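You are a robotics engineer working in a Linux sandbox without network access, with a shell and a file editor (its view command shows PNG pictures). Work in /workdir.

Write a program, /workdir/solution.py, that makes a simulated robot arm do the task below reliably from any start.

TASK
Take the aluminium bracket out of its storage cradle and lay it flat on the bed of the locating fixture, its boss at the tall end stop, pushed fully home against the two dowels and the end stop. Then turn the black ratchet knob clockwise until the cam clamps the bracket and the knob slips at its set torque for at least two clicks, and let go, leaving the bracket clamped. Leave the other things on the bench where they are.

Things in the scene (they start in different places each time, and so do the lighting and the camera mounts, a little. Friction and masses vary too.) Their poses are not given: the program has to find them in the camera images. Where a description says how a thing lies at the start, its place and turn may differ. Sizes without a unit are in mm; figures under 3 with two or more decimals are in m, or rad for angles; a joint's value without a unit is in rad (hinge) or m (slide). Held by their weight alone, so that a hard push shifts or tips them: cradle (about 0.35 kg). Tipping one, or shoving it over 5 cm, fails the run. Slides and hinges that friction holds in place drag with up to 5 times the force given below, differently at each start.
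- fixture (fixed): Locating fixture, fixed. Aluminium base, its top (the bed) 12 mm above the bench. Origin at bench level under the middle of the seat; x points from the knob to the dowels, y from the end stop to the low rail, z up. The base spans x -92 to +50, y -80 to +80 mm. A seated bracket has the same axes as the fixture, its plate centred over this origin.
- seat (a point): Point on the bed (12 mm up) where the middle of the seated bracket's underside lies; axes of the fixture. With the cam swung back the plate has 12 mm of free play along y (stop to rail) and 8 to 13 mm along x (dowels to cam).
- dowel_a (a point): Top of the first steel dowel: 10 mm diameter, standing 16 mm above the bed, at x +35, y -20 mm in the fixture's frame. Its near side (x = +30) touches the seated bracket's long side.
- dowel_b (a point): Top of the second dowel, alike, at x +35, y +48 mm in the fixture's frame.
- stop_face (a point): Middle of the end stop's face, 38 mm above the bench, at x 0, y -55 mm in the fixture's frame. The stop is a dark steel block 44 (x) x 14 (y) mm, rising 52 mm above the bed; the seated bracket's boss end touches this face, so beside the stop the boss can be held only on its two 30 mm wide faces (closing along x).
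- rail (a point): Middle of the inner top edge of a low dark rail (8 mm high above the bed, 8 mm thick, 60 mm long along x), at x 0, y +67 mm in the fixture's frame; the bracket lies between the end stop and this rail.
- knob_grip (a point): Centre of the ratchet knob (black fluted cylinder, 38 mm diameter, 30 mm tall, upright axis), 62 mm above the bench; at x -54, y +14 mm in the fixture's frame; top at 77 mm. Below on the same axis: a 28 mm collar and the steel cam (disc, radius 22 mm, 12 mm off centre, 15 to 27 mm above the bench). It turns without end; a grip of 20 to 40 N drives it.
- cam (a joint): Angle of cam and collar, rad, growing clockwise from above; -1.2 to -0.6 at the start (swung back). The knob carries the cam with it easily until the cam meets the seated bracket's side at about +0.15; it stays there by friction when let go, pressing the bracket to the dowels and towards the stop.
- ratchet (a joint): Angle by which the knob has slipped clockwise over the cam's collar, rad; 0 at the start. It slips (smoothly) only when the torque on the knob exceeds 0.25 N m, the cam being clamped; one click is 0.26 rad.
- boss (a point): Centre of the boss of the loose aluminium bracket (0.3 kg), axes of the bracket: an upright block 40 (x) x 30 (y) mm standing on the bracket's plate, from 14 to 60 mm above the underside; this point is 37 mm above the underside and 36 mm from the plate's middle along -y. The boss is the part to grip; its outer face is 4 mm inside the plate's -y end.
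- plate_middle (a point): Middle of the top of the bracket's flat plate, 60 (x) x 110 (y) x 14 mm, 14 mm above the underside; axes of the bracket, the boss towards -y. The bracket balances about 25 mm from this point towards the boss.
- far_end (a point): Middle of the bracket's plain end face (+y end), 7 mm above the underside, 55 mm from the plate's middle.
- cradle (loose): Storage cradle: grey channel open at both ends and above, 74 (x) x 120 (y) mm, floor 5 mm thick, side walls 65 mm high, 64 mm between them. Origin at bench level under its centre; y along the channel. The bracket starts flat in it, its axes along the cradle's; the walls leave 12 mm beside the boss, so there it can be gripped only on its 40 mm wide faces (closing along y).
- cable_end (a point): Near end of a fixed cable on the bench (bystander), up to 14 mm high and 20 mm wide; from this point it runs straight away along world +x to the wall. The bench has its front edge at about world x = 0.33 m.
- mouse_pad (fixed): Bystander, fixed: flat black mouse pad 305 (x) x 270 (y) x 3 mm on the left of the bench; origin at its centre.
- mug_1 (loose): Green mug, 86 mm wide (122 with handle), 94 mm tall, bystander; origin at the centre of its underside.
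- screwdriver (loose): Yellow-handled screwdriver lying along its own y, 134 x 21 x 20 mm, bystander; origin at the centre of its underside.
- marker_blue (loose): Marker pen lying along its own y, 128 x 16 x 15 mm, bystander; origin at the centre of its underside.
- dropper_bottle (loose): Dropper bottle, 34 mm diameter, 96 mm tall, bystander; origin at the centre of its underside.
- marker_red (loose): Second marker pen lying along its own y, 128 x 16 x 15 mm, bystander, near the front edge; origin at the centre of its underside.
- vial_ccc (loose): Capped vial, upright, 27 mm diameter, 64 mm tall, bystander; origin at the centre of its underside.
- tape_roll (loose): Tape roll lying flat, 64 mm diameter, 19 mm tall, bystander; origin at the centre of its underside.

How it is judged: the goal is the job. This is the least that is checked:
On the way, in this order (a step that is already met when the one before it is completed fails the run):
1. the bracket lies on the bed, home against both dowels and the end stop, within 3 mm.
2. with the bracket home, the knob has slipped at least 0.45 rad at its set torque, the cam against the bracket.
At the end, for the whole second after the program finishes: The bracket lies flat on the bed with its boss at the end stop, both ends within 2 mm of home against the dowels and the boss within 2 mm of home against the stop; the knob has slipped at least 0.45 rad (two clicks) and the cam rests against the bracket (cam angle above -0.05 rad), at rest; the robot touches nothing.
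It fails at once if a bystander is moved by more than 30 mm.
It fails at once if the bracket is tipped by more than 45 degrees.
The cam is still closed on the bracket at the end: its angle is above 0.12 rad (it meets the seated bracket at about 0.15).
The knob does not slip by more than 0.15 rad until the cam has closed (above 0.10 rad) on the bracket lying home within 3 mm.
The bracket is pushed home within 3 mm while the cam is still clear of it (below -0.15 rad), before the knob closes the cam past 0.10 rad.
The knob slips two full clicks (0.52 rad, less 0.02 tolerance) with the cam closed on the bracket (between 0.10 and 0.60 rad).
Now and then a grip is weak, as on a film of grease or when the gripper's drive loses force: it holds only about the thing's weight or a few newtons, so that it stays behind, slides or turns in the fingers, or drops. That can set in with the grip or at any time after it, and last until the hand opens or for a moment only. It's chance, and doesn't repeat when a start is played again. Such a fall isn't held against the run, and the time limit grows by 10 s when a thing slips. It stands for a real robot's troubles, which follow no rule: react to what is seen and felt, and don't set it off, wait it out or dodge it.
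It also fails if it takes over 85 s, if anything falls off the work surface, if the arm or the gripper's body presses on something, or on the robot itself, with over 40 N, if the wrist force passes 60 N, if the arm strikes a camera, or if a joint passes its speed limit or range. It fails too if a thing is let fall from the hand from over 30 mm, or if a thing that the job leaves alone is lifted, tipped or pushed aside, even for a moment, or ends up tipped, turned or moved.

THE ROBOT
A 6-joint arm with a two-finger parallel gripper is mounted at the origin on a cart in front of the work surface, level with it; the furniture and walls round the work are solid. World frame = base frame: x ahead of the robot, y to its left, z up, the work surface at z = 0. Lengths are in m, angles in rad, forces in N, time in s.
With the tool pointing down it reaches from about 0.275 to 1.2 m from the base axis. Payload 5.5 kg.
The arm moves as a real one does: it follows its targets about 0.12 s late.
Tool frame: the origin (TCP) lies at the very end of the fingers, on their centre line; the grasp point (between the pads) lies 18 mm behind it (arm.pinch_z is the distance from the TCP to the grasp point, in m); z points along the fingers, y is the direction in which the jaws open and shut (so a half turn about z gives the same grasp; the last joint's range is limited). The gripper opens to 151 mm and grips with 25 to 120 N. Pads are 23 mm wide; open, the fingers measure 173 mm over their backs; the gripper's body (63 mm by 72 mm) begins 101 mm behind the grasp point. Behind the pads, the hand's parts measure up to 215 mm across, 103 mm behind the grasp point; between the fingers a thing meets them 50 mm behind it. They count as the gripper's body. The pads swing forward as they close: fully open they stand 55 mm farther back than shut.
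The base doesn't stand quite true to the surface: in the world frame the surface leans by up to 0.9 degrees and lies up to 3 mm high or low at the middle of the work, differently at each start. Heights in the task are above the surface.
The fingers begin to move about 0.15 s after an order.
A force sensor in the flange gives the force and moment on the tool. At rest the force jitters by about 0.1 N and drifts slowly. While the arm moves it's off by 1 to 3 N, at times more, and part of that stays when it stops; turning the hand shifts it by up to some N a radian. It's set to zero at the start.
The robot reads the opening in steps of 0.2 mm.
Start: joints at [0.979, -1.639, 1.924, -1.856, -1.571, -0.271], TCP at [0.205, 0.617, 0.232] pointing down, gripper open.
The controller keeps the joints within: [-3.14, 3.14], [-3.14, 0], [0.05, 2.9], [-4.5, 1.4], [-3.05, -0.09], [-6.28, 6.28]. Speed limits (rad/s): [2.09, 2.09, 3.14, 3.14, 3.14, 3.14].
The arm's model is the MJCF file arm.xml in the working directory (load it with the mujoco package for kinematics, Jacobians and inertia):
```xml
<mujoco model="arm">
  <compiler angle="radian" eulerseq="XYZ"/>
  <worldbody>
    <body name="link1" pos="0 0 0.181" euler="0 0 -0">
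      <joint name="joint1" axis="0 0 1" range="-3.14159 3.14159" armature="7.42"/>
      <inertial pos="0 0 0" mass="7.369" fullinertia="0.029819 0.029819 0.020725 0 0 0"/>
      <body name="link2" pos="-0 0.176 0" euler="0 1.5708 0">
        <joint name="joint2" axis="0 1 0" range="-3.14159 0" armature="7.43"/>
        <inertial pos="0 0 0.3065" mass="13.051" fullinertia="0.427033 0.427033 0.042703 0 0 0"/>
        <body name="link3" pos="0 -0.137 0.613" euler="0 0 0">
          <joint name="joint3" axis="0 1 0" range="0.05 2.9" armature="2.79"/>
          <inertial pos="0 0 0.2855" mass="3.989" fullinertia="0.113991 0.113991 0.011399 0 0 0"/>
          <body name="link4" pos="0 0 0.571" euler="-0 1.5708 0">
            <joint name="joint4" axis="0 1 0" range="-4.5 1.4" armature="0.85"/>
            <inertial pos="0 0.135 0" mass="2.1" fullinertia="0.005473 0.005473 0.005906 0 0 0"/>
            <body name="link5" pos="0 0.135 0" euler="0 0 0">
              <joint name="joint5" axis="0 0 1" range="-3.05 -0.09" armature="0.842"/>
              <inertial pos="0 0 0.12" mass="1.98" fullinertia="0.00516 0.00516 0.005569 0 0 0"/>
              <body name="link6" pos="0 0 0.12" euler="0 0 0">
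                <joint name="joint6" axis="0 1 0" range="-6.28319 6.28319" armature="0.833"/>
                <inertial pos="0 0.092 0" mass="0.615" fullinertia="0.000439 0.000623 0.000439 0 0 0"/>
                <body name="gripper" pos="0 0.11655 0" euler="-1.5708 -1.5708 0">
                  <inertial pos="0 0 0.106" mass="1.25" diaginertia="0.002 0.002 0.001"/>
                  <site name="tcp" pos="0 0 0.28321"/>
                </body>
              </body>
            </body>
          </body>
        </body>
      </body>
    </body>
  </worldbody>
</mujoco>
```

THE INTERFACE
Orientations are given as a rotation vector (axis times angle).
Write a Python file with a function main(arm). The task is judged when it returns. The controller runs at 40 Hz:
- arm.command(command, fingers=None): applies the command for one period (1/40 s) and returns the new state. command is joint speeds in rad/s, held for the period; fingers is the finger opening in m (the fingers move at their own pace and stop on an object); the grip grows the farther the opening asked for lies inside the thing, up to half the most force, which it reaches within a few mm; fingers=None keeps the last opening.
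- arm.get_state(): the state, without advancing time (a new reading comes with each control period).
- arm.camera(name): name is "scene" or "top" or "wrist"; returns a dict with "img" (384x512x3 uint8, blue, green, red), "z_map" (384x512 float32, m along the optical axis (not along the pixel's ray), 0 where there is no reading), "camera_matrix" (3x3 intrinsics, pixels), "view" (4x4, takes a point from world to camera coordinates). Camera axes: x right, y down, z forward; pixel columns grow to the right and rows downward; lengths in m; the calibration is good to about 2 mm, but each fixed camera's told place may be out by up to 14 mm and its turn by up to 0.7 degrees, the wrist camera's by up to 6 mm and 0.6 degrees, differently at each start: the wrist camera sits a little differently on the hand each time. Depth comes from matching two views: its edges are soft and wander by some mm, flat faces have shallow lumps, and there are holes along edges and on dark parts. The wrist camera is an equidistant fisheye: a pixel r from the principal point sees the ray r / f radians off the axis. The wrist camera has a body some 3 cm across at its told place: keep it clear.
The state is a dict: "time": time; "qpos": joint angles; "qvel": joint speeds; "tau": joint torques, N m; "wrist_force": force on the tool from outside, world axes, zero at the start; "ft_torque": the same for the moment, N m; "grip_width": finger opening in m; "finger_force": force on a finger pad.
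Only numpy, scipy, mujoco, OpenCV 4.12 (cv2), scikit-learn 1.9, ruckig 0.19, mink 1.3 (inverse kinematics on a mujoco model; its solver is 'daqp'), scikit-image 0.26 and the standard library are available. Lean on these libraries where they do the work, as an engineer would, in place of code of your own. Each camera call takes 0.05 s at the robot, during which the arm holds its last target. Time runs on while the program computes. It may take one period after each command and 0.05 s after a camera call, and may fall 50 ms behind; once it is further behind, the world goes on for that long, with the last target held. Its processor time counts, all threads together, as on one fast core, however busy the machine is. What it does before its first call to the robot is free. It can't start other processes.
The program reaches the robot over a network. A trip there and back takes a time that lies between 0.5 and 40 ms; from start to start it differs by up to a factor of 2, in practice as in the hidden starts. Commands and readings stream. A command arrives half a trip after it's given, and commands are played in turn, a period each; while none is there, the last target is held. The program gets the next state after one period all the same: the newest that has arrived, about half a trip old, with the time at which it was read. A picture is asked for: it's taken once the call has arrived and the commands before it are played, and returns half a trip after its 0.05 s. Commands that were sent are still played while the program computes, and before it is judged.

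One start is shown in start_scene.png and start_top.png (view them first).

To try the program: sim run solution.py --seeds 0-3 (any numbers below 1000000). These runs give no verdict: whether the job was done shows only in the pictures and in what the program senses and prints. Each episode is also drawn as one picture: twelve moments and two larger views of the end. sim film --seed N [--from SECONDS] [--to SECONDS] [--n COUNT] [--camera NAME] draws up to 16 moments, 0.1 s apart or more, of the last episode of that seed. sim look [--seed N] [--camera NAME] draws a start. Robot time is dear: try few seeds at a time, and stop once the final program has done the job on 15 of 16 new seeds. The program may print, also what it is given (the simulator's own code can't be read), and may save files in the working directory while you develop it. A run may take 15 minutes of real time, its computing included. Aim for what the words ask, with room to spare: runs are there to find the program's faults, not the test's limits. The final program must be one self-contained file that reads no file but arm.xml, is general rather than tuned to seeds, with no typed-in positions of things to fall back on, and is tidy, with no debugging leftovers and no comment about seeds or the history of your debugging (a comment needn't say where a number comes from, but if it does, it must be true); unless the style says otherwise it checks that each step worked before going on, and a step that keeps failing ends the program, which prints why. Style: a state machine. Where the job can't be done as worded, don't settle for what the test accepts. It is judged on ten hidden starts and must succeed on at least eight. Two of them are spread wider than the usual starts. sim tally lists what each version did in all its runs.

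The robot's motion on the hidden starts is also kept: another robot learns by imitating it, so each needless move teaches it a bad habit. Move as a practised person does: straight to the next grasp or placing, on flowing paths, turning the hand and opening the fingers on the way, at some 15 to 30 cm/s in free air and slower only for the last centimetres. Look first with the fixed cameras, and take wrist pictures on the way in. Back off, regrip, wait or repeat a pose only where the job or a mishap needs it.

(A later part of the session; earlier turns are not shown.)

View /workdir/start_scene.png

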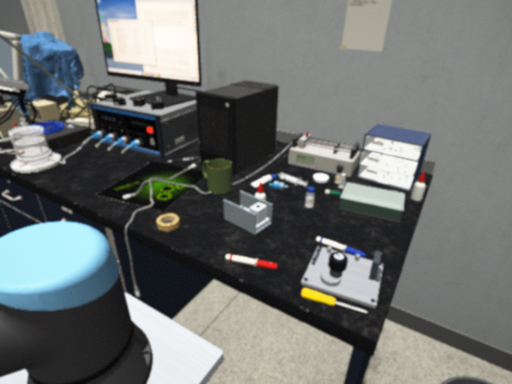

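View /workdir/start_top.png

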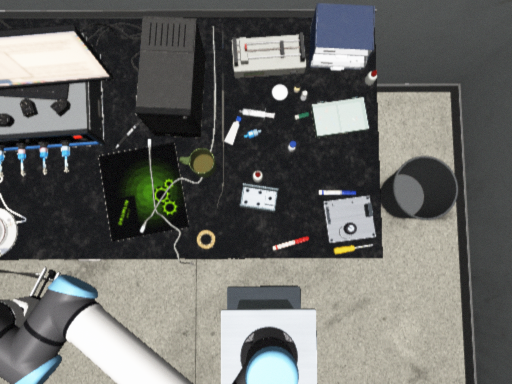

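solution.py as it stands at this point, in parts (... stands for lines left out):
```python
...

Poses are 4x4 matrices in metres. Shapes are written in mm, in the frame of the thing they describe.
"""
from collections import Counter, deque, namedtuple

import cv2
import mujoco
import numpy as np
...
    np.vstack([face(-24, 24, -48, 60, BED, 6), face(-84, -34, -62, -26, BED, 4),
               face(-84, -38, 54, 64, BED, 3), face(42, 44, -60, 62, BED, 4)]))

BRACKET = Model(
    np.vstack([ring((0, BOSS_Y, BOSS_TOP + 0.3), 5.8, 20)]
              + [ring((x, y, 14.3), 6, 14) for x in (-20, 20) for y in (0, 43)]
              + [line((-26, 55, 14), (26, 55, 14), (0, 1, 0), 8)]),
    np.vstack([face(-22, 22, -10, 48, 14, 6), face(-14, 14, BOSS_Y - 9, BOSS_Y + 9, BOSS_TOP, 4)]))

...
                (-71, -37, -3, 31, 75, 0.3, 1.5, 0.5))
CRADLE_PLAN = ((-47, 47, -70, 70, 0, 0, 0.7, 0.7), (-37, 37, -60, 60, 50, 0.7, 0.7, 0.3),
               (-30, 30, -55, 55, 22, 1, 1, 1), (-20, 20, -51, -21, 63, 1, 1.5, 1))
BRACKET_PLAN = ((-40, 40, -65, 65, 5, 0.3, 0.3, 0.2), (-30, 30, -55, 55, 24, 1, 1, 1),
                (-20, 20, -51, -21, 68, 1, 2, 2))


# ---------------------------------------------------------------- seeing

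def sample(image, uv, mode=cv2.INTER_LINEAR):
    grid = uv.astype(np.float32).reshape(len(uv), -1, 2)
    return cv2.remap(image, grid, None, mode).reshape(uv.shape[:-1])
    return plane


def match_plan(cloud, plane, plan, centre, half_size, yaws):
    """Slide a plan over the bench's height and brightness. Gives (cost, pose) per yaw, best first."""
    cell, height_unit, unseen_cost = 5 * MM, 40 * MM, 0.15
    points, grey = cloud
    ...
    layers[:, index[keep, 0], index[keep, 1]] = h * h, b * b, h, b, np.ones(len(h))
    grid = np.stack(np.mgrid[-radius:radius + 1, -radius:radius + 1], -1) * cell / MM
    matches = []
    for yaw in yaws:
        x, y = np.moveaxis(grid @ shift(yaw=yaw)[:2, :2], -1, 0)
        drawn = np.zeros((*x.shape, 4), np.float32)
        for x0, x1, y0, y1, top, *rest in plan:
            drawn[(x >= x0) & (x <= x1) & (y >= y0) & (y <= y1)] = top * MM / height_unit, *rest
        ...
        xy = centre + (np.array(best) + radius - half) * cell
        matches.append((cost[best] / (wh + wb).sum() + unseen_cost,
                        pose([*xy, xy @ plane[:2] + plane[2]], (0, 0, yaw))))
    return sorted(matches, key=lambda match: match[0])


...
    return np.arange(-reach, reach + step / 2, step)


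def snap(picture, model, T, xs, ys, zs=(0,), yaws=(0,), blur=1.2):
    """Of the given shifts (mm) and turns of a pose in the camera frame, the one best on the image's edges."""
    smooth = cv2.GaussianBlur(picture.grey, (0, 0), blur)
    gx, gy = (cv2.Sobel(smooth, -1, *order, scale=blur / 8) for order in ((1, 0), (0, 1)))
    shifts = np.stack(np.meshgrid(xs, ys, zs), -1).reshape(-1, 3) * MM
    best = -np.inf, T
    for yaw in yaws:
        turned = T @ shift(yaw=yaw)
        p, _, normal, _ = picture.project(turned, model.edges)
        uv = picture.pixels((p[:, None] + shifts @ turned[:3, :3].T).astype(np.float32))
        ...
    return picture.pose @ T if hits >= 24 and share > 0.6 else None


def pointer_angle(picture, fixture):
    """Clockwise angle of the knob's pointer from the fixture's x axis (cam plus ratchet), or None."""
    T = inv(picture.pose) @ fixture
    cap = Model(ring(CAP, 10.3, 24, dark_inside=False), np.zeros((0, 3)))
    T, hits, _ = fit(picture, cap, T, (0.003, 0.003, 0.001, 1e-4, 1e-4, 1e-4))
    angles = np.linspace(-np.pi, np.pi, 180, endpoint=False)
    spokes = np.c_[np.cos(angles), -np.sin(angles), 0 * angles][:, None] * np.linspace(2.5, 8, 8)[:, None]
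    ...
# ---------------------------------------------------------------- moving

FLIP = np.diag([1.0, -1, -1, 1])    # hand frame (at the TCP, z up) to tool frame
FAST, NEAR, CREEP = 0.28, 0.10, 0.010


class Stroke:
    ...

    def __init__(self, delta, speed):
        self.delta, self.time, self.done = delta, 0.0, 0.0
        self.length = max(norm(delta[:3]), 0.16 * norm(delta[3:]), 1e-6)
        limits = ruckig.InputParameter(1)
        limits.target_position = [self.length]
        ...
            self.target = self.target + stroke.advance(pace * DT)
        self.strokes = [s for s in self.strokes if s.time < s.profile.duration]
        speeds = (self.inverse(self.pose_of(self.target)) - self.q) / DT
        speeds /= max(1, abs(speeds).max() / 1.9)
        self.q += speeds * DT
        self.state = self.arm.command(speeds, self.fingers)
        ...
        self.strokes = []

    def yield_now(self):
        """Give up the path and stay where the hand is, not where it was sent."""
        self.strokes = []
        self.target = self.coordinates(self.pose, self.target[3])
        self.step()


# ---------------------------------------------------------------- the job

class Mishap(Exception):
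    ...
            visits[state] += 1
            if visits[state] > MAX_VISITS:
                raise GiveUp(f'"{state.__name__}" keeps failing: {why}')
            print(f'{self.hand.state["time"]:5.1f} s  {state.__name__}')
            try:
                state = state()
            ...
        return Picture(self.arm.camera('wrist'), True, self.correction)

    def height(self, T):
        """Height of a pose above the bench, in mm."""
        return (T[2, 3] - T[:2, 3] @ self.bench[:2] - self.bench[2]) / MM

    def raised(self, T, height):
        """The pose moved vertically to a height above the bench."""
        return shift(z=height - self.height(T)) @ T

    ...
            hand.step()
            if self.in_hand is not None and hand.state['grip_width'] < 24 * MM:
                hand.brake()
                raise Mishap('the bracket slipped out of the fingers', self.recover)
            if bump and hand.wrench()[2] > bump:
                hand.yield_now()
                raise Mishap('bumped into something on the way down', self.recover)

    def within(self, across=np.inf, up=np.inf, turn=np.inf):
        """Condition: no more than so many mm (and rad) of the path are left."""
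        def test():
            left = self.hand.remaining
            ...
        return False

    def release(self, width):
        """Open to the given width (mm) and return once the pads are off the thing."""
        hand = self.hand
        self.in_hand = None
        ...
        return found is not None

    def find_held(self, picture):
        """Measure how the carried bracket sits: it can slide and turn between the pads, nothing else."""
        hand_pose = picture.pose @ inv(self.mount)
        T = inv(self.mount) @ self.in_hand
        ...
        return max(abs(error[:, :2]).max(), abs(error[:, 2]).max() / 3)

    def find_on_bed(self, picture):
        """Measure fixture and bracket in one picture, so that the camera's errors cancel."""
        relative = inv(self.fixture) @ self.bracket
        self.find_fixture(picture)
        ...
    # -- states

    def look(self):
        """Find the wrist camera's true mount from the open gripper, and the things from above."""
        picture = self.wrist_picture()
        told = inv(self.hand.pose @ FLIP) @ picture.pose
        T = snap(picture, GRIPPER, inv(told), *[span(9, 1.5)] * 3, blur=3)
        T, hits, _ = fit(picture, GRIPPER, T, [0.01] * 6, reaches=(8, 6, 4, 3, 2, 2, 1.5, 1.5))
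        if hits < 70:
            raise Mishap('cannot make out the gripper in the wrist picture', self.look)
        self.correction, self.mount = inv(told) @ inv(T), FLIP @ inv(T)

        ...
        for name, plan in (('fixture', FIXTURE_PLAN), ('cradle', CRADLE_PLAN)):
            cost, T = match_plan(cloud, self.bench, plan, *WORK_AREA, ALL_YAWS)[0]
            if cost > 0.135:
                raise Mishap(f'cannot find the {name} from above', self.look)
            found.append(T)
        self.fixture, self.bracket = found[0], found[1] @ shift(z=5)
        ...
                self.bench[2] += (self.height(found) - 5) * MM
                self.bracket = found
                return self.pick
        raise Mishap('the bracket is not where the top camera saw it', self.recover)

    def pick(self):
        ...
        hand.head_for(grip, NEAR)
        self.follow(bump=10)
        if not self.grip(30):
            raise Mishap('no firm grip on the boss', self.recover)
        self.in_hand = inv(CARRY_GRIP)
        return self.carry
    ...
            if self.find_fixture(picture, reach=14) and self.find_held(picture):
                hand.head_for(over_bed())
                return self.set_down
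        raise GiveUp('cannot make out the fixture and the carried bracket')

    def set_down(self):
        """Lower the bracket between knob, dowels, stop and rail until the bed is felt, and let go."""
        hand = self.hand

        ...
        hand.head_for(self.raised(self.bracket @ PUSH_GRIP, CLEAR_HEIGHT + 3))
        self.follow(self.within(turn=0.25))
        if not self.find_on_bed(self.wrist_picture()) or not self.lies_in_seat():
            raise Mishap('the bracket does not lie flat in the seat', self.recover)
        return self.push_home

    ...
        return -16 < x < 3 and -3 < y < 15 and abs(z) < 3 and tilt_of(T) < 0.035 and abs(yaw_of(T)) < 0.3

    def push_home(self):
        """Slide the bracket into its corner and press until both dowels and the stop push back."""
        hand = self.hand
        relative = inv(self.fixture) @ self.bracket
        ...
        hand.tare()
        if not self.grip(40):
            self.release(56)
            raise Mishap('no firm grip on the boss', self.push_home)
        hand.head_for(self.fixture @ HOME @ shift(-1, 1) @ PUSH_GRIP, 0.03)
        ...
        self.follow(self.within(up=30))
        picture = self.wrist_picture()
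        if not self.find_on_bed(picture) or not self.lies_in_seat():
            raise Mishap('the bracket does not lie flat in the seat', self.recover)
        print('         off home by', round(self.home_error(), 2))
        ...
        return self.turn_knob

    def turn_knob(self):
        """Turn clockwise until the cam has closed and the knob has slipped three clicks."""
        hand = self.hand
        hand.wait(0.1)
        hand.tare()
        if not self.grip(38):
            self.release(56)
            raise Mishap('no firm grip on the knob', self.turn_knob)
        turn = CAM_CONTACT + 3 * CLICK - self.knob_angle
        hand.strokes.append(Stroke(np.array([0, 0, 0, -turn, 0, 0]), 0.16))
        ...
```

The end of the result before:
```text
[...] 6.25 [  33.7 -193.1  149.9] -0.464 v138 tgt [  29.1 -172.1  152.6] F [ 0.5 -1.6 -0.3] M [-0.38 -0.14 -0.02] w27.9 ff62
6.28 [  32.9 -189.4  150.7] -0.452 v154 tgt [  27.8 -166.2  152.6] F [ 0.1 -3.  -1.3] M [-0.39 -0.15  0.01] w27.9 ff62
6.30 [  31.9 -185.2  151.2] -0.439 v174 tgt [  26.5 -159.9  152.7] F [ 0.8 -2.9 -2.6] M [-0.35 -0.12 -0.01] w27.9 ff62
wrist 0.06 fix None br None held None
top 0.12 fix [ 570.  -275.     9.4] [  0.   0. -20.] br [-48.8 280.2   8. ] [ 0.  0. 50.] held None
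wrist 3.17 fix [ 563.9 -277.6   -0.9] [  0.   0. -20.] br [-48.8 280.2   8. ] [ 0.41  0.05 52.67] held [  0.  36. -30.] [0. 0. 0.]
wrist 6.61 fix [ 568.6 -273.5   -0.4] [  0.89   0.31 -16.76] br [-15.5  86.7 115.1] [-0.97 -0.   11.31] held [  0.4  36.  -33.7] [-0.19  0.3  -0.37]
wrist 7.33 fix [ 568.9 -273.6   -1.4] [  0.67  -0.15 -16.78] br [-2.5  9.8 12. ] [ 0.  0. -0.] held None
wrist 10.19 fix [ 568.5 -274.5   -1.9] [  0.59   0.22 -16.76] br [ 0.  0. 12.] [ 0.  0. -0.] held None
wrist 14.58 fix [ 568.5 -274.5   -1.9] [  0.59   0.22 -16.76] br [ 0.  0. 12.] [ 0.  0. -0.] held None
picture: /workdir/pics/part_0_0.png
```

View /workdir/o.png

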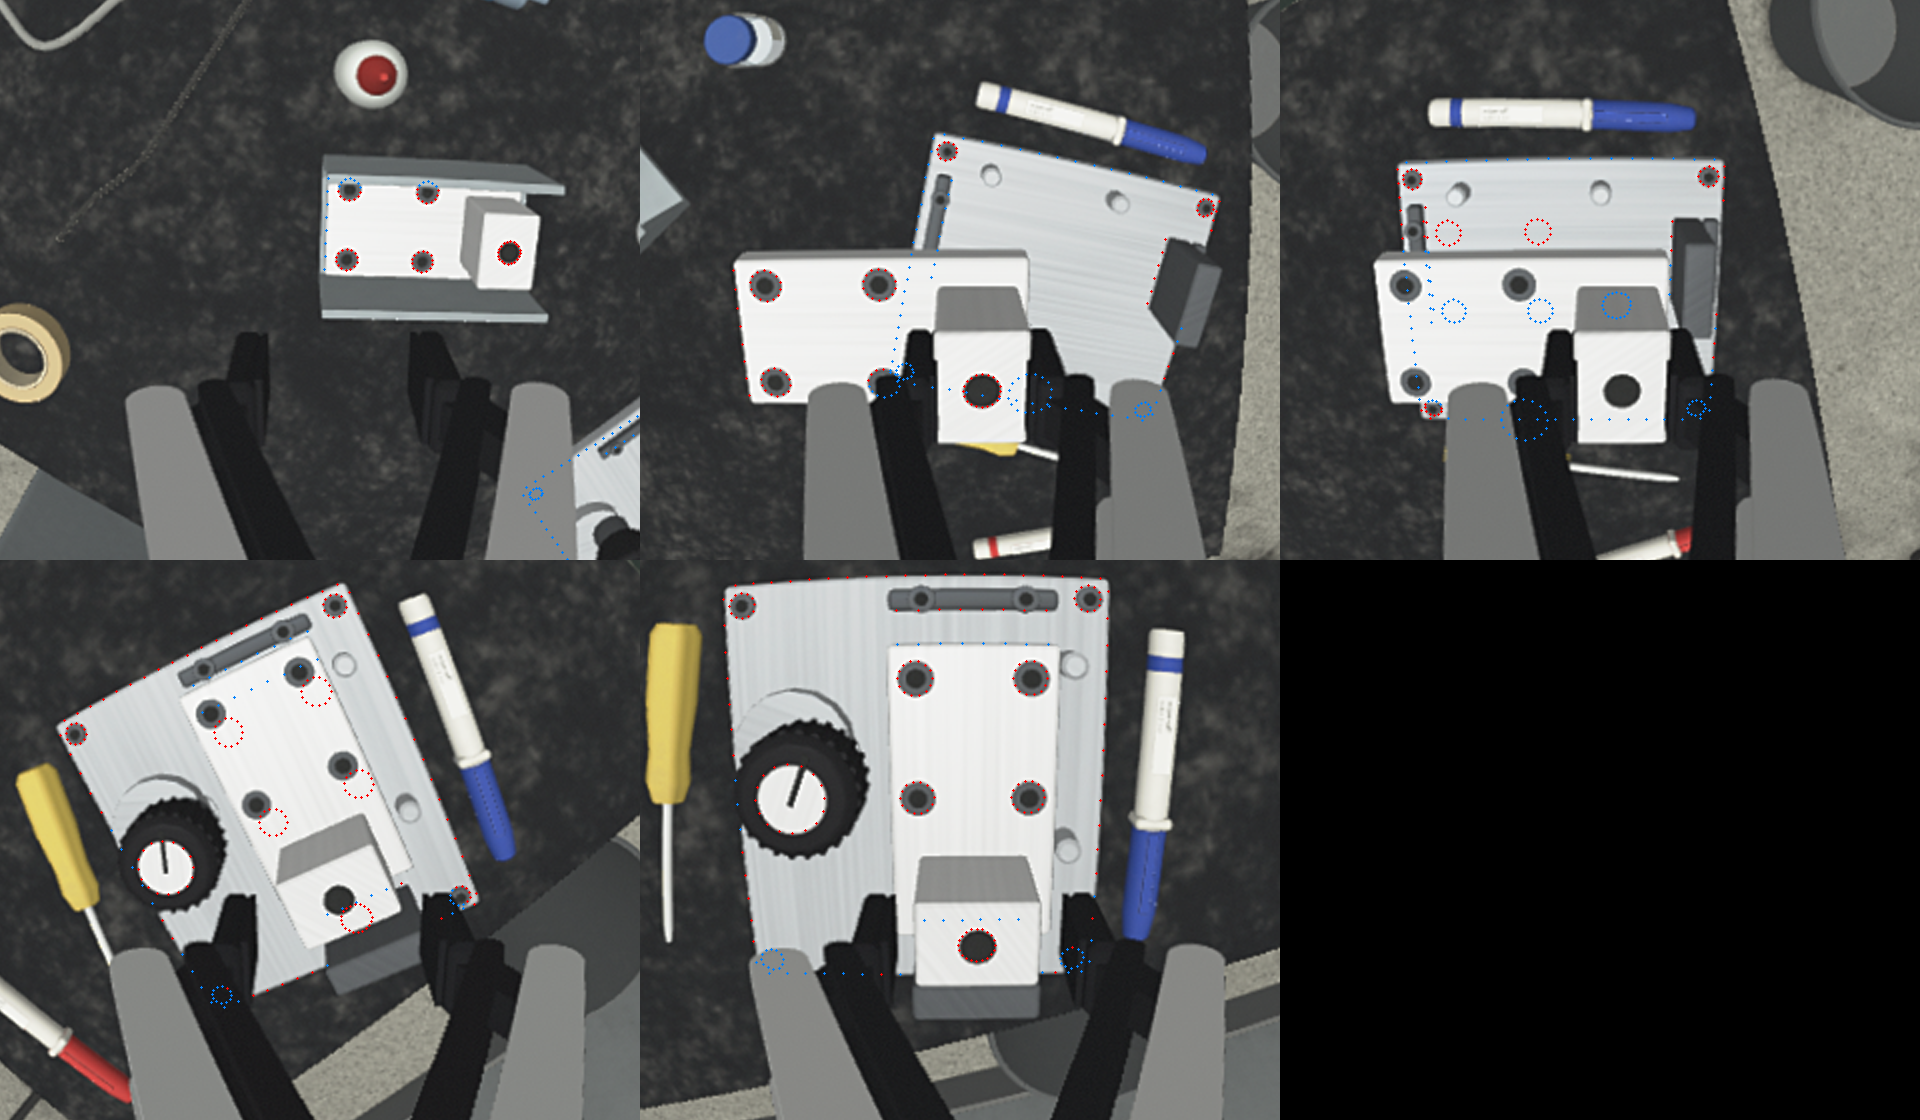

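```bash
cd /workdir; python - <<'E'
s=open('p1.py').read()
def rep(a,b):
    global s
    assert s.count(a)==1,a
    s=s.replace(a,b)
rep('from collections import Counter, deque, namedtuple\n','from collections import Counter, deque, namedtuple\nfrom itertools import combinations\n')
a=s.index('BRACKET_PLAN =');b=s.index('\n\n# ---------------------------------------------------------------- seeing');s=s[:a]+s[b:]
rep('''BRACKET = Model(
    np.vstack([ring((0, BOSS_Y, BOSS_TOP + 0.3), 5.8, 20)]
              + [ring((x, y, 14.3), 6, 14) for x in (-20, 20) for y in (0, 43)]
''','''HOLES = np.array([(0, BOSS_Y, BOSS_TOP + 0.3)] + [(x, y, 14.3) for x in (-20, 20) for y in (0, 43)])
BRACKET = Model(
    np.vstack([ring(HOLES[0], 5.8, 20)] + [ring(hole, 6, 14) for hole in HOLES[1:]]
''')
rep('''def snap(picture, model, T, xs, ys, zs=(0,), yaws=(0,), blur=1.2):
    """Of the given shifts (mm) and turns of a pose in the camera frame, the one best on the image's edges."""''','''def snap(picture, model, T, xs, ys, zs, turns=(np.eye(4),), blur=1.2):
    """Of the given turns and shifts (mm) of a pose in the camera frame, the one best on the image's edges."""''')
rep('''    for yaw in yaws:
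        turned = T @ shift(yaw=yaw)
''','''    for turn in turns:
        turned = T @ turn
''')
a=s.index('def fit(');b=s.index('def pointer_angle')
s=s[:a]+'''def depth_errors(picture, T, faces):
    """Per face sample: camera point, and how far the measured surface lies above it (nan if unknown)."""
    p = apply(T, faces)
    measured = picture.points(picture.pixels(p)) if len(p) else p
    return p, np.where(measured[:, 2] > 0, (measured - p) @ T[:3, 2], np.nan)


def fit(picture, model, T, slack, reaches=(3, 2.5, 2, 1.5, 1.5)):
    """Robust Gauss-Newton fit of a pose in the camera frame to the image's edges and the depth.

    `slack` is how far the pose may be expected to move along and about its own axes. Gives the pose
    and the number of edge samples that confirm it, which is 0 if the picture contradicts it.
    """
    edge_noise, depth_noise = 0.4, 0.002
    start, prior = T, np.diag(np.asarray(slack, float) ** -2)
    for reach in reaches:
        p, slope, error, _, found = edge_errors(picture, T, model.edges, reach)
        q, above = depth_errors(picture, T, model.faces)
        near = abs(above) < 0.012
        p = np.r_[p[found], q[near]]
        slope = np.r_[slope[found] @ T[:3, :3] / edge_noise, np.tile((0, 0, 1 / depth_noise), (near.sum(), 1))]
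        error = np.r_[error[found] / edge_noise, above[near] / depth_noise]
        J = np.c_[slope, np.cross(apply(inv(T), p), slope)]
        weight = 1 / (1 + (error / reach) ** 2)
        back = inv(T) @ start
        pull = prior @ np.r_[back[:3, 3], Rotation.from_matrix(back[:3, :3]).as_rotvec()]
        step = np.linalg.solve(J.T * weight @ J + prior, J.T @ (weight * error) + pull)
        T = T @ pose(step[:3], step[3:])
    _, _, error, visible, found = edge_errors(picture, T, model.edges, 2)
    hits = (found & (abs(error) < 0.8)).sum()
    seen_through = (depth_errors(picture, T, model.faces)[1] < -0.008).sum()
    return T, hits if hits > 0.6 * visible.sum() and seen_through <= 0.15 * len(model.faces) else 0


ENOUGH_HITS = 24


def locate(picture, model, guess, reach, turn, rise=0, lean=0.008):
    """World pose of a thing within `reach` and `rise` mm and `turn` rad of the guess, or None."""
    turns = [shift(yaw=yaw) for yaw in span(turn, 0.03)]
    T = snap(picture, model, inv(picture.pose) @ guess, span(reach, 2), span(reach, 2), span(rise, 3), turns)
    T, hits = fit(picture, model, T, (0.01, 0.01, 0.01, lean, lean, 0.1))
    return picture.pose @ T if hits >= ENOUGH_HITS else None


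def search_bracket(picture):
    """World pose of the bracket wherever it lies face up, found from three of its holes, or None."""
    settings = cv2.SimpleBlobDetector_Params()
    settings.minArea, settings.maxArea = 20, 600
    settings.minInertiaRatio, settings.minConvexity, settings.minDistBetweenBlobs = 0.35, 0.85, 5
    window = np.stack(np.meshgrid(span(3, 1), span(3, 1)), -1).reshape(-1, 2)
    spots = []
    for blob in cv2.SimpleBlobDetector_create(settings).detect(picture.grey.astype(np.uint8)):
        points = picture.points(blob.pt + window)
        if (points[:, 2] > 0).any():
            spots.append(np.median(points[points[:, 2] > 0], 0))
    spots = np.reshape(spots, (-1, 3))
    gaps = norm(spots[:, None] - spots, axis=2)
    best = ENOUGH_HITS, None
    for holes in map(np.array, combinations(HOLES * MM, 3)):
        ab, ac, bc = (abs(gaps - norm(a - b)) < 4 * MM for a, b in combinations(holes, 2))
        for triple in np.argwhere(ab[:, :, None] & ac[:, None] & bc[None]):
            seen = spots[triple]
            turn, _ = Rotation.align_vectors(seen - seen.mean(0), holes - holes.mean(0))
            T = pose(seen.mean(0) - turn.apply(holes.mean(0)), turn.as_rotvec())
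            if tilt_of(picture.pose @ T) < np.radians(50):
                T, hits = fit(picture, BRACKET, T, (0.01, 0.01, 0.01, 0.1, 0.1, 0.1), (4, 3, 2, 1.5, 1.5))
                if hits > best[0]:
                    best = hits, picture.pose @ T
    return best[1]


'''+s[b:]
rep('T, hits, _ = fit(picture, cap','T, hits = fit(picture, cap')
rep('''def match_plan(cloud, plane, plan, centre, half_size, yaws):
    """Slide a plan over the bench's height and brightness. Gives (cost, pose) per yaw, best first."""''','''def match_plan(cloud, plane, plan, centre, half_size, yaws):
    """Slide a plan over the bench's height and brightness. Gives the best match's cost and pose."""''')
rep('return sorted(matches, key=lambda match: match[0])','return min(matches, key=lambda match: match[0])')
open('p1.py','w').write(s)

s=open('p2.py').read()
rep('FAST, NEAR, CREEP = 0.28, 0.10, 0.010\n','FAST = 0.28                         # m/s in free air\nTURN_ARM = 0.14                     # m of path that one rad of turn counts for\nJOINT_SPEEDS = 0.85 * np.array([2.09, 2.09, 3.14, 3.14, 3.14, 3.14])\n')
rep('0.16 * norm(delta[3:])','TURN_ARM * norm(delta[3:])')
rep('abs(speeds).max() / 1.9','(abs(speeds) / JOINT_SPEEDS).max()')
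rep('''        """Give up the path and stay where the hand is, not where it was sent."""
        self.strokes = []
        self.target = self.coordinates(self.pose, self.target[3])
        self.step()
''','''        """Give up the path and stay where the hand is. A brief pull back cancels the arm's lag."""
        self.strokes = []
        here = self.coordinates(self.pose, self.target[3])
        self.target = here + 0.5 * (here - self.target)
        self.step()
        self.step()
        self.target = here

    def give(self, force):
        """Move the target along a force, for one period."""
        self.target[:3] += np.clip(0.7 * MM * force, -0.012, 0.012) * DT
''')
s=s[:s.index('# ---------------------------------------------------------------- the job')]
open('p2.py','w').write(s)
E
cat > p3.py <<'E'
# ---------------------------------------------------------------- the job

class Mishap(Exception):
    """A step failed; `state` is where the job picks up."""

    def __init__(self, why, state):
        super().__init__(why)
        self.state = state


class GiveUp(Exception):
    pass


# Hand on the bracket, the boss's width between the pads, and the opening to come down with (mm).
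Grip = namedtuple('Grip', 'pose width opening')
GRIP_Y = Grip(shift(0, BOSS_Y, 28), 30, 46)
GRIP_X = Grip(shift(0, BOSS_Y, 26, np.pi / 2), 40, 58)
KNOB_WIDTH, KNOB_OPENING = 38, 58

WORK_AREA = np.array([0.6, -0.05]), (0.24, 0.36)     # centre and half size of the bench part searched
HOME = shift(z=BED)                                  # seated bracket in the fixture
SET_DOWN = shift(-2.5, 9.8, BED)                     # clear of knob and dowels, a finger's room at the stop
CRADLE_FLOOR = 5
CARRY_HEIGHT = 120                                   # underside above the bench: clears the bystanders
VIEW_HEIGHT = 155                                    # fingertips above the bench for a first wrist picture
HOME_TOLERANCE = 1.5
CAM_CONTACT, CLICK, SLIP_TORQUE = 0.17, 0.26, 0.25
MAX_VISITS = 5


class Job:
    """The state machine: each state is a method that returns the next one, or raises a Mishap."""

    def __init__(self, arm):
        self.arm = arm
        self.hand = Hand(arm)
        self.correction = np.eye(4)     # told to true wrist camera
        self.mount = None               # true wrist camera in the hand frame
        self.bench = self.fixture = self.bracket = None
        self.grip = GRIP_Y
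        self.in_hand = None             # bracket in the hand frame while it is carried
        self.knob_angle = None

    def run(self):
        visits = Counter()
        state, why = self.look, ''
        while state:
            visits[state] += 1
            if visits[state] > MAX_VISITS:
                raise GiveUp(f'{state.__name__} was tried {MAX_VISITS} times; last trouble: {why}')
            print(f'{self.hand.state["time"]:5.1f} s  {state.__name__}')
            try:
                state = state()
            except Mishap as mishap:
                state, why = mishap.state, str(mishap)
                print(f'         {why}')

    # -- moving and gripping

    def height(self, T):
        """Height of a pose above the bench, in mm."""
        return (T[2, 3] - T[:2, 3] @ self.bench[:2] - self.bench[2]) / MM

    def raised(self, T, height):
        """The pose moved vertically to a height above the bench."""
        return shift(z=height - self.height(T)) @ T

    def within(self, across=np.inf, up=np.inf, turn=np.inf):
        """Condition: no more than so many mm (and rad) of the path are left."""
        def test():
            left = self.hand.remaining
            return norm(left[:2]) <= across * MM and abs(left[2]) <= up * MM and norm(left[3:]) <= turn
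        return test

    def follow(self, until=lambda: False, bump=np.inf):
        """Run along the path until it ends or the condition holds. False if pushed up by `bump` N."""
        hand = self.hand
        while hand.strokes and not until():
            hand.step()
            if self.in_hand is not None and hand.state['grip_width'] < (self.grip.width - 8) * MM:
                self.in_hand = None
                hand.brake()
                raise Mishap('the bracket slipped out of the fingers', self.recover)
            if hand.wrench()[2] > bump:
                hand.yield_now()
                return False
        return True

    def descend_to(self, T):
        """Come down over a grip, slowing for the last centimetres."""
        hand = self.hand
        hand.tare()
        if self.height(hand.goal) - self.height(T) > 70:
            hand.head_for(T @ shift(z=25), 0.2)
            self.follow(self.within(up=25))
        hand.head_for(T, 0.11)
        if not self.follow(bump=10):
            raise Mishap('the fingers bumped into something on the way down', self.recover)

    def close(self, width):
        """Close gently on a thing of the given width (mm), giving way to it. True once it is held firmly."""
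        hand = self.hand
        hand.tare()
        firm = 0
        for period in range(round(0.9 / DT)):
            hand.fingers = (width + max(3 - 1.5 * period, -15)) * MM
            force = hand.wrench(2)[:3]
            hand.give(force - np.clip(force, -4, 4))
            hand.step()
            on_it = -6 < hand.state['grip_width'] / MM - width < 2
            firm = firm + 1 if on_it and hand.state['finger_force'] > 35 else 0
            if firm >= 3:
                hand.fingers = (width - 15) * MM
                return True
        return False

    def open(self, width):
        """Open to the given width (mm) and return once the pads are off the thing."""
        hand = self.hand
        self.in_hand = None
        enough = min(hand.state['grip_width'] + 8 * MM, (width - 0.6) * MM)
        hand.fingers = width * MM
        for _ in range(round(0.8 / DT)):
            hand.step()
            if hand.state['grip_width'] > enough:
                break

    # -- looking

    def wrist_picture(self):
        return Picture(self.arm.camera('wrist'), True, self.correction)

    def find_fixture(self, picture, reach=4, turn=0.03):
        found = locate(picture, FIXTURE, self.fixture, reach, turn)
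        if found is not None:
            self.fixture = found
            self.bench = np.r_[-found[:2, 2], found[:3, 3] @ found[:3, 2]] / found[2, 2]
        return found is not None

    def find_held(self, picture):
        """Measure how the carried bracket sits: it can slide and turn between the pads, nothing else."""
        grip = self.grip.pose
        about_pads = [grip @ pose((0, 0, 0.015), (0, angle, 0)) @ shift(z=-15) @ inv(grip)
                      for angle in span(0.3, 0.075)]
        slack = np.r_[0.005, 0.005, 0.01, abs(grip[:3, :3]) @ (0.004, 0.04, 0.02)]
        for reach, turns in ((2, [np.eye(4)]), (8, about_pads)):
            T = snap(picture, BRACKET, inv(self.mount) @ self.in_hand,
                     span(reach, 2), span(reach, 2), np.arange(-30, 5, 2), turns)
            T, hits = fit(picture, BRACKET, T, slack)
            if hits >= ENOUGH_HITS:
                self.in_hand = self.mount @ T
                return True
        return False

    def find_in_seat(self, picture, reach):
        """Measure fixture and bracket in one picture, so that the camera's errors cancel."""
        expected = inv(self.fixture) @ self.bracket
        self.find_fixture(picture)
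        found = locate(picture, BRACKET, self.fixture @ expected, reach, 0.06)
        if found is not None:
            self.bracket = found
        return found is not None and self.lies_in_seat()

    def lies_in_seat(self):
        T = inv(self.fixture @ HOME) @ self.bracket
        x, y, z = T[:3, 3] / MM
        return -16 < x < 3 and -3 < y < 15 and abs(z) < 3 and tilt_of(T) < 0.04 and abs(yaw_of(T)) < 0.3

    def home_error(self):
        """The largest gap to the two dowels and the stop, in mm."""
        touching = np.array([(30, -20, 14), (30, 48, 14), (0, -55, 14)]) * MM
        moved = apply(inv(self.fixture @ HOME) @ self.bracket, touching) - touching
        return abs(moved[(0, 1, 2), (0, 0, 1)]).max() / MM

    def free_grip(self, picture):
        """The grip on the boss that leaves the fingers most room."""
        points, _ = picture.cloud(2)
        points = points[points[:, 2] < self.hand.pose[2, 3] - 10 * MM]

        def in_the_way(grip):
            x, y, z = apply(inv(self.bracket @ grip.pose), points).T / MM
            return np.sum((abs(x) < 13) & (abs(y) > grip.width / 2 + 4) & (abs(y) < grip.opening / 2 + 12) & (z > 0))

        return GRIP_Y if in_the_way(GRIP_Y) <= in_the_way(GRIP_X) + 10 else GRIP_X

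    # -- states

    def look(self):
        """Find the wrist camera's true mount from the open gripper, and the things from above."""
        picture = Picture(self.arm.camera('wrist'))
        told = inv(self.hand.pose @ FLIP) @ picture.pose
        T = snap(picture, GRIPPER, inv(told), *[span(9, 1.5)] * 3, blur=3)
        T, hits = fit(picture, GRIPPER, T, [0.01] * 6, reaches=(8, 6, 4, 3, 2, 2, 1.5, 1.5))
        if hits < 70:
            raise Mishap('cannot make out the gripper in the wrist picture', self.look)
        self.correction, self.mount = inv(told) @ inv(T), FLIP @ inv(T)

        cloud = Picture(self.arm.camera('top'), False).cloud(1)
        self.bench = bench_plane(cloud[0])
        found = []
        for name, plan in (('fixture', FIXTURE_PLAN), ('cradle', CRADLE_PLAN)):
            cost, T = match_plan(cloud, self.bench, plan, *WORK_AREA, np.radians(np.arange(0, 360, 10)))
            if cost > 0.145:
                raise Mishap(f'cannot find the {name} from above', self.look)
            found.append(T)
        self.fixture, self.bracket = found[0], found[1] @ shift(z=CRADLE_FLOOR)
        return self.approach

    def approach(self):
        """Travel to the cradle and find the bracket with the wrist camera on the way in."""
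        hand = self.hand
        hand.fingers = self.grip.opening * MM
        hand.head_for(self.raised(self.bracket @ self.grip.pose @ shift(x=-15), VIEW_HEIGHT))
        for left in (60, 15, 0):
            self.follow(self.within(across=left))
            picture = self.wrist_picture()
            cloud = picture.cloud(3)
            yaws = yaw_of(self.bracket) + span(0.16, 0.08)
            _, cradle = match_plan(cloud, bench_plane(cloud[0]), CRADLE_PLAN, self.bracket[:2, 3], (0.05, 0.05), yaws)
            found = locate(picture, BRACKET, cradle @ shift(z=CRADLE_FLOOR), reach=8, turn=0.09, rise=3)
            if found is not None:
                # The top camera's error is much the same at the fixture.
                self.fixture = pose(found[:3, 3] - self.bracket[:3, 3]) @ self.fixture
                self.bench[2] += (self.height(found) - CRADLE_FLOOR) * MM
                self.bracket = found
                return self.pick
        raise Mishap('the bracket is not where the top camera saw it', self.recover)

    def pick(self):
        """Come down over the boss."""
        hand = self.hand
        hand.fingers = self.grip.opening * MM
        grip = self.bracket @ self.grip.pose
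        rise = max(self.height(hand.goal) - self.height(grip), 45)
        hand.head_for(grip @ shift(z=rise))
        self.follow(self.within(across=rise / 5, turn=rise / 800))
        self.descend_to(grip)
        return self.lift

    def lift(self):
        """Grip the boss and raise the bracket clear of what stands round it."""
        hand = self.hand
        if not self.close(self.grip.width):
            self.open(self.grip.opening)
            raise Mishap('no firm grip on the boss', self.lift)
        self.in_hand = inv(self.grip.pose)
        hand.head_for(shift(z=CARRY_HEIGHT - self.height(self.bracket)) @ hand.goal, 0.22)
        self.follow(self.within(up=max(30 - 60 * tilt_of(self.bracket), 5)))
        return self.carry

    def carry(self):
        """Take the bracket over the bed, finding the fixture on the way in."""
        def over_bed():
            return self.raised(self.fixture @ SET_DOWN, CARRY_HEIGHT) @ inv(self.in_hand)

        self.hand.head_for(over_bed())
        for left in (50, 15, 0, 0):
            self.follow(self.within(across=left, up=10, turn=left / 100))
            picture = self.wrist_picture()
            if self.find_fixture(picture, reach=14, turn=0.15) and self.find_held(picture):
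                self.hand.head_for(over_bed())
                return self.set_down
        raise GiveUp('cannot make out the fixture and the carried bracket')

    def set_down(self):
        """Lower the bracket between knob, dowels, stop and rail until the bed is felt, and let go."""
        hand = self.hand

        def over_bed(rise):
            return self.fixture @ SET_DOWN @ shift(z=rise) @ inv(self.in_hand)

        def lowered(until):
            return self.follow(until, bump=7)

        self.follow(self.within(across=10, turn=0.08))
        hand.tare()
        hand.head_for(over_bed(25), 0.16)
        free = lowered(self.within(up=16))
        if free:
            picture = self.wrist_picture()
            self.find_fixture(picture)
            self.find_held(picture)
            hand.head_for(over_bed(2.5), 0.045)
            free = lowered(self.within(up=1.5))
        if free:
            hand.head_for(over_bed(-5), 0.012)
            lowered(lambda: False)
        else:
            self.find_held(self.wrist_picture())
        if self.height(hand.pose @ self.in_hand) > BED + 4:
            hand.head_for(shift(z=CARRY_HEIGHT - self.height(hand.goal @ self.in_hand)) @ hand.goal, 0.15)
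            self.follow(self.within(up=10))
            raise Mishap('the bracket caught on something above the bed', self.carry)
        self.bracket = self.fixture @ SET_DOWN
        if self.grip is GRIP_X:
            self.in_hand = None
            return self.push_home
        self.open(GRIP_Y.width + 3)
        return self.change_grip

    def change_grip(self):
        """Rise past the stop and give the hand a quarter turn, checking that the bracket lies flat."""
        hand = self.hand
        height = max(self.height(hand.goal) + 10, KNOB_TOP + 5)
        hand.head_for(self.raised(hand.goal, height), 0.15)
        self.follow(lambda: self.height(hand.pose) > 58)
        hand.fingers = GRIP_X.opening * MM
        self.follow(lambda: self.height(hand.pose) > 68)
        hand.head_for(self.raised(self.bracket @ GRIP_X.pose, height))
        self.follow(self.within(turn=0.45))
        if not self.find_in_seat(self.wrist_picture(), reach=10):
            raise Mishap('the bracket does not lie flat in the seat', self.recover)
        return self.reach_boss

    def reach_boss(self):
        """Come down over the boss of the bracket lying in the seat."""
        hand = self.hand
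        seen = inv(self.fixture) @ self.bracket
        grip = self.fixture @ pose((*seen[:2, 3], BED * MM), (0, 0, yaw_of(seen))) @ GRIP_X.pose
        hand.fingers = GRIP_X.opening * MM
        hand.head_for(self.raised(grip, self.height(hand.goal)))
        self.follow(self.within(across=3, turn=0.2))
        self.descend_to(grip)
        return self.push_home

    def push_home(self):
        """Slide the bracket into its corner and press until both dowels and the stop push back."""
        hand = self.hand
        if not self.close(GRIP_X.width):
            self.open(GRIP_X.opening)
            raise Mishap('no firm grip on the boss', self.push_home)
        R = self.fixture[:3, :3]
        home = self.fixture @ HOME @ GRIP_X.pose
        depth = (inv(home) @ hand.goal)[2, 3] / MM
        hand.head_for(home @ shift(z=depth), 0.03)
        self.follow(lambda: norm(hand.wrench()[:2]) > 12)
        hand.strokes = []

        wanted = np.array([-10, 10, 4])                         # N on the hand, fixture axes
        between_dowels = np.array([0, 14 - BOSS_Y, 0]) * MM     # from the grip
        pressed = 0
        for _ in range(round(2.5 / DT)):
            wrench = hand.wrench(2)
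            force = wrench[:3] @ R
            moment = wrench[5] - np.cross(between_dowels, force)[2]
            turn = 0.05 * moment * DT
            hand.give(R @ (force - wanted))
            hand.target[:4] += np.r_[-R @ np.cross((0, 0, turn), between_dowels), turn]
            hand.step()
            pressed = pressed + 1 if force[0] < -7.5 and force[1] > 7.5 and abs(moment) < 0.2 else 0
            if pressed >= 4 or norm((inv(home) @ hand.goal)[:2, 3]) > 5 * MM:
                break
        self.bracket = self.fixture @ HOME
        self.open(GRIP_X.opening)

        picture = self.wrist_picture()
        if not self.find_in_seat(picture, reach=14):
            raise Mishap('the bracket does not lie flat in the seat', self.recover)
        if self.home_error() > HOME_TOLERANCE:
            raise Mishap(f'the bracket is still {self.home_error():.1f} mm from home', self.reach_boss)
        self.knob_angle = pointer_angle(picture, self.fixture)
        return self.reach_knob

    def reach_knob(self):
        """Hop over to the knob."""
        hand = self.hand
        grip = self.fixture @ shift(*KNOB, KNOB_TOP - 24, np.pi / 2)
        hand.fingers = KNOB_OPENING * MM
        hand.head_for(self.raised(hand.goal, KNOB_TOP + 13), 0.2)
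        self.follow(self.within(up=14))
        hand.head_for(self.raised(grip, KNOB_TOP + 13))
        self.follow(self.within(across=10))
        self.descend_to(grip)
        return self.turn_knob

    def turn_knob(self):
        """Turn clockwise until the cam has closed and the knob has slipped three clicks."""
        hand = self.hand
        if self.knob_angle is None:
            self.knob_angle = pointer_angle(self.wrist_picture(), self.fixture)
            if self.knob_angle is None:
                raise Mishap("cannot read the knob's pointer", self.turn_knob)
        turn = CAM_CONTACT + 3.2 * CLICK - self.knob_angle
        if hand.q[5] + turn > 5.5:
            hand.strokes.append(Stroke(np.array([0, 0, 0, np.pi, 0, 0]), FAST))
            self.follow()
        if not self.close(KNOB_WIDTH):
            self.open(KNOB_OPENING)
            raise Mishap('no firm grip on the knob', self.turn_knob)
        hand.strokes.append(Stroke(np.array([0, 0, 0, -turn, 0, 0]), 1.1 * TURN_ARM))
        while hand.strokes and hand.state['finger_force'] > 15:
            force = hand.wrench(2)[:3]
            hand.give(force - np.clip(force, -6, 6))
            hand.step()
        hand.brake()
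        hand.wait(0.1)
        self.open(KNOB_OPENING)
        self.knob_angle = pointer_angle(self.wrist_picture(), self.fixture)
        if self.knob_angle is None or self.knob_angle < CAM_CONTACT + 2.4 * CLICK:
            raise Mishap('the knob has not turned far enough', self.turn_knob)
        return self.withdraw

    def withdraw(self):
        """Rise clear and check the result."""
        self.hand.head_for(self.raised(self.hand.goal, 130), 0.2)
        self.follow()
        if not self.find_in_seat(self.wrist_picture(), reach=6) or self.home_error() > HOME_TOLERANCE:
            raise GiveUp('the knob is turned, but the bracket is not seen to be home')
        print(f'Done: bracket {self.home_error():.1f} mm from home, '
              f'knob slipped {(self.knob_angle - CAM_CONTACT) / CLICK:.1f} clicks.')

    def recover(self):
        """Find the bracket again after a slip or a bump, and carry on from where it lies."""
        hand = self.hand
        hand.brake()
        if self.height(hand.goal) < 95:
            hand.head_for(self.raised(hand.goal, 100), 0.15)
            self.follow(self.within(up=10))
        self.open(GRIP_X.opening)
        level = pose(hand.goal[:3, 3], (0, 0, yaw_of(hand.goal)))
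        views = [self.raised(level @ shift(x, yaw=yaw), height)
                 for x, yaw, height in ((-30, 0, VIEW_HEIGHT), (-70, 0, 220), (0, np.pi / 2, 220), (0, np.pi, 220))]
        for view in [hand.goal] + views:
            hand.head_for(view)
            self.follow()
            hand.wait(0.1)
            picture = self.wrist_picture()
            found = search_bracket(picture)
            if found is not None:
                break
        else:
            raise GiveUp('cannot find the bracket lying face up')
        self.bracket = found
        self.find_fixture(picture, reach=14, turn=0.15)
        if self.lies_in_seat():
            return self.reach_boss
        self.grip = self.free_grip(picture)
        return self.pick


def main(arm):
    try:
        Job(arm).run()
    except GiveUp as reason:
        print('Stopped:', reason)
E
cat > mk.sh <<'E'
cat p1.py p2.py p3.py > solution.py; cat solution.py wrap.py > dev.py
E
sh mk.sh; sim run dev.py --seeds 0,2
```

```text
seed 0: ran (19.46 s, 0.14 s of it while the program computed)
  peaks (forces smoothed over 0.04 s; joint_speed as a share of its limit): {'wrist_N': 21.65, 'joint_speed': 0.63}
  printed:
      0.0 s  look
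      0.0 s  approach
      3.1 s  pick
      4.5 s  lift
      5.5 s  carry
      6.5 s  set_down
      8.7 s  change_grip
     10.0 s  reach_boss
     11.0 s  push_home
     12.4 s  reach_knob
     14.1 s  turn_knob
     17.2 s  withdraw
    Done: bracket 0.2 mm from home, knob slipped 3.0 clicks.
    log logs/22111042.pkl
seed 2: ran (23.62 s, 0.32 s of it while the program computed)
  peaks (forces smoothed over 0.04 s; joint_speed as a share of its limit): {'wrist_N': 26.79, 'joint_speed': 0.63}
  printed:
      0.0 s  look
      0.0 s  approach
      2.9 s  pick
      4.3 s  lift
             the bracket slipped out of the fingers
      5.4 s  recover
      5.7 s  pick
      6.9 s  lift
      7.8 s  carry
      9.0 s  set_down
     11.1 s  change_grip
     12.4 s  reach_boss
     13.3 s  push_home
     16.9 s  reach_knob
     18.6 s  turn_knob
     21.3 s  withdraw
    Done: bracket 0.1 mm from home, knob slipped 3.1 clicks.
    log logs/22132021.pkl
seed 0 drawn, picture: /workdir/pics/film_20_0.png
seed 2 drawn, picture: /workdir/pics/film_20_2.png
2 run
```

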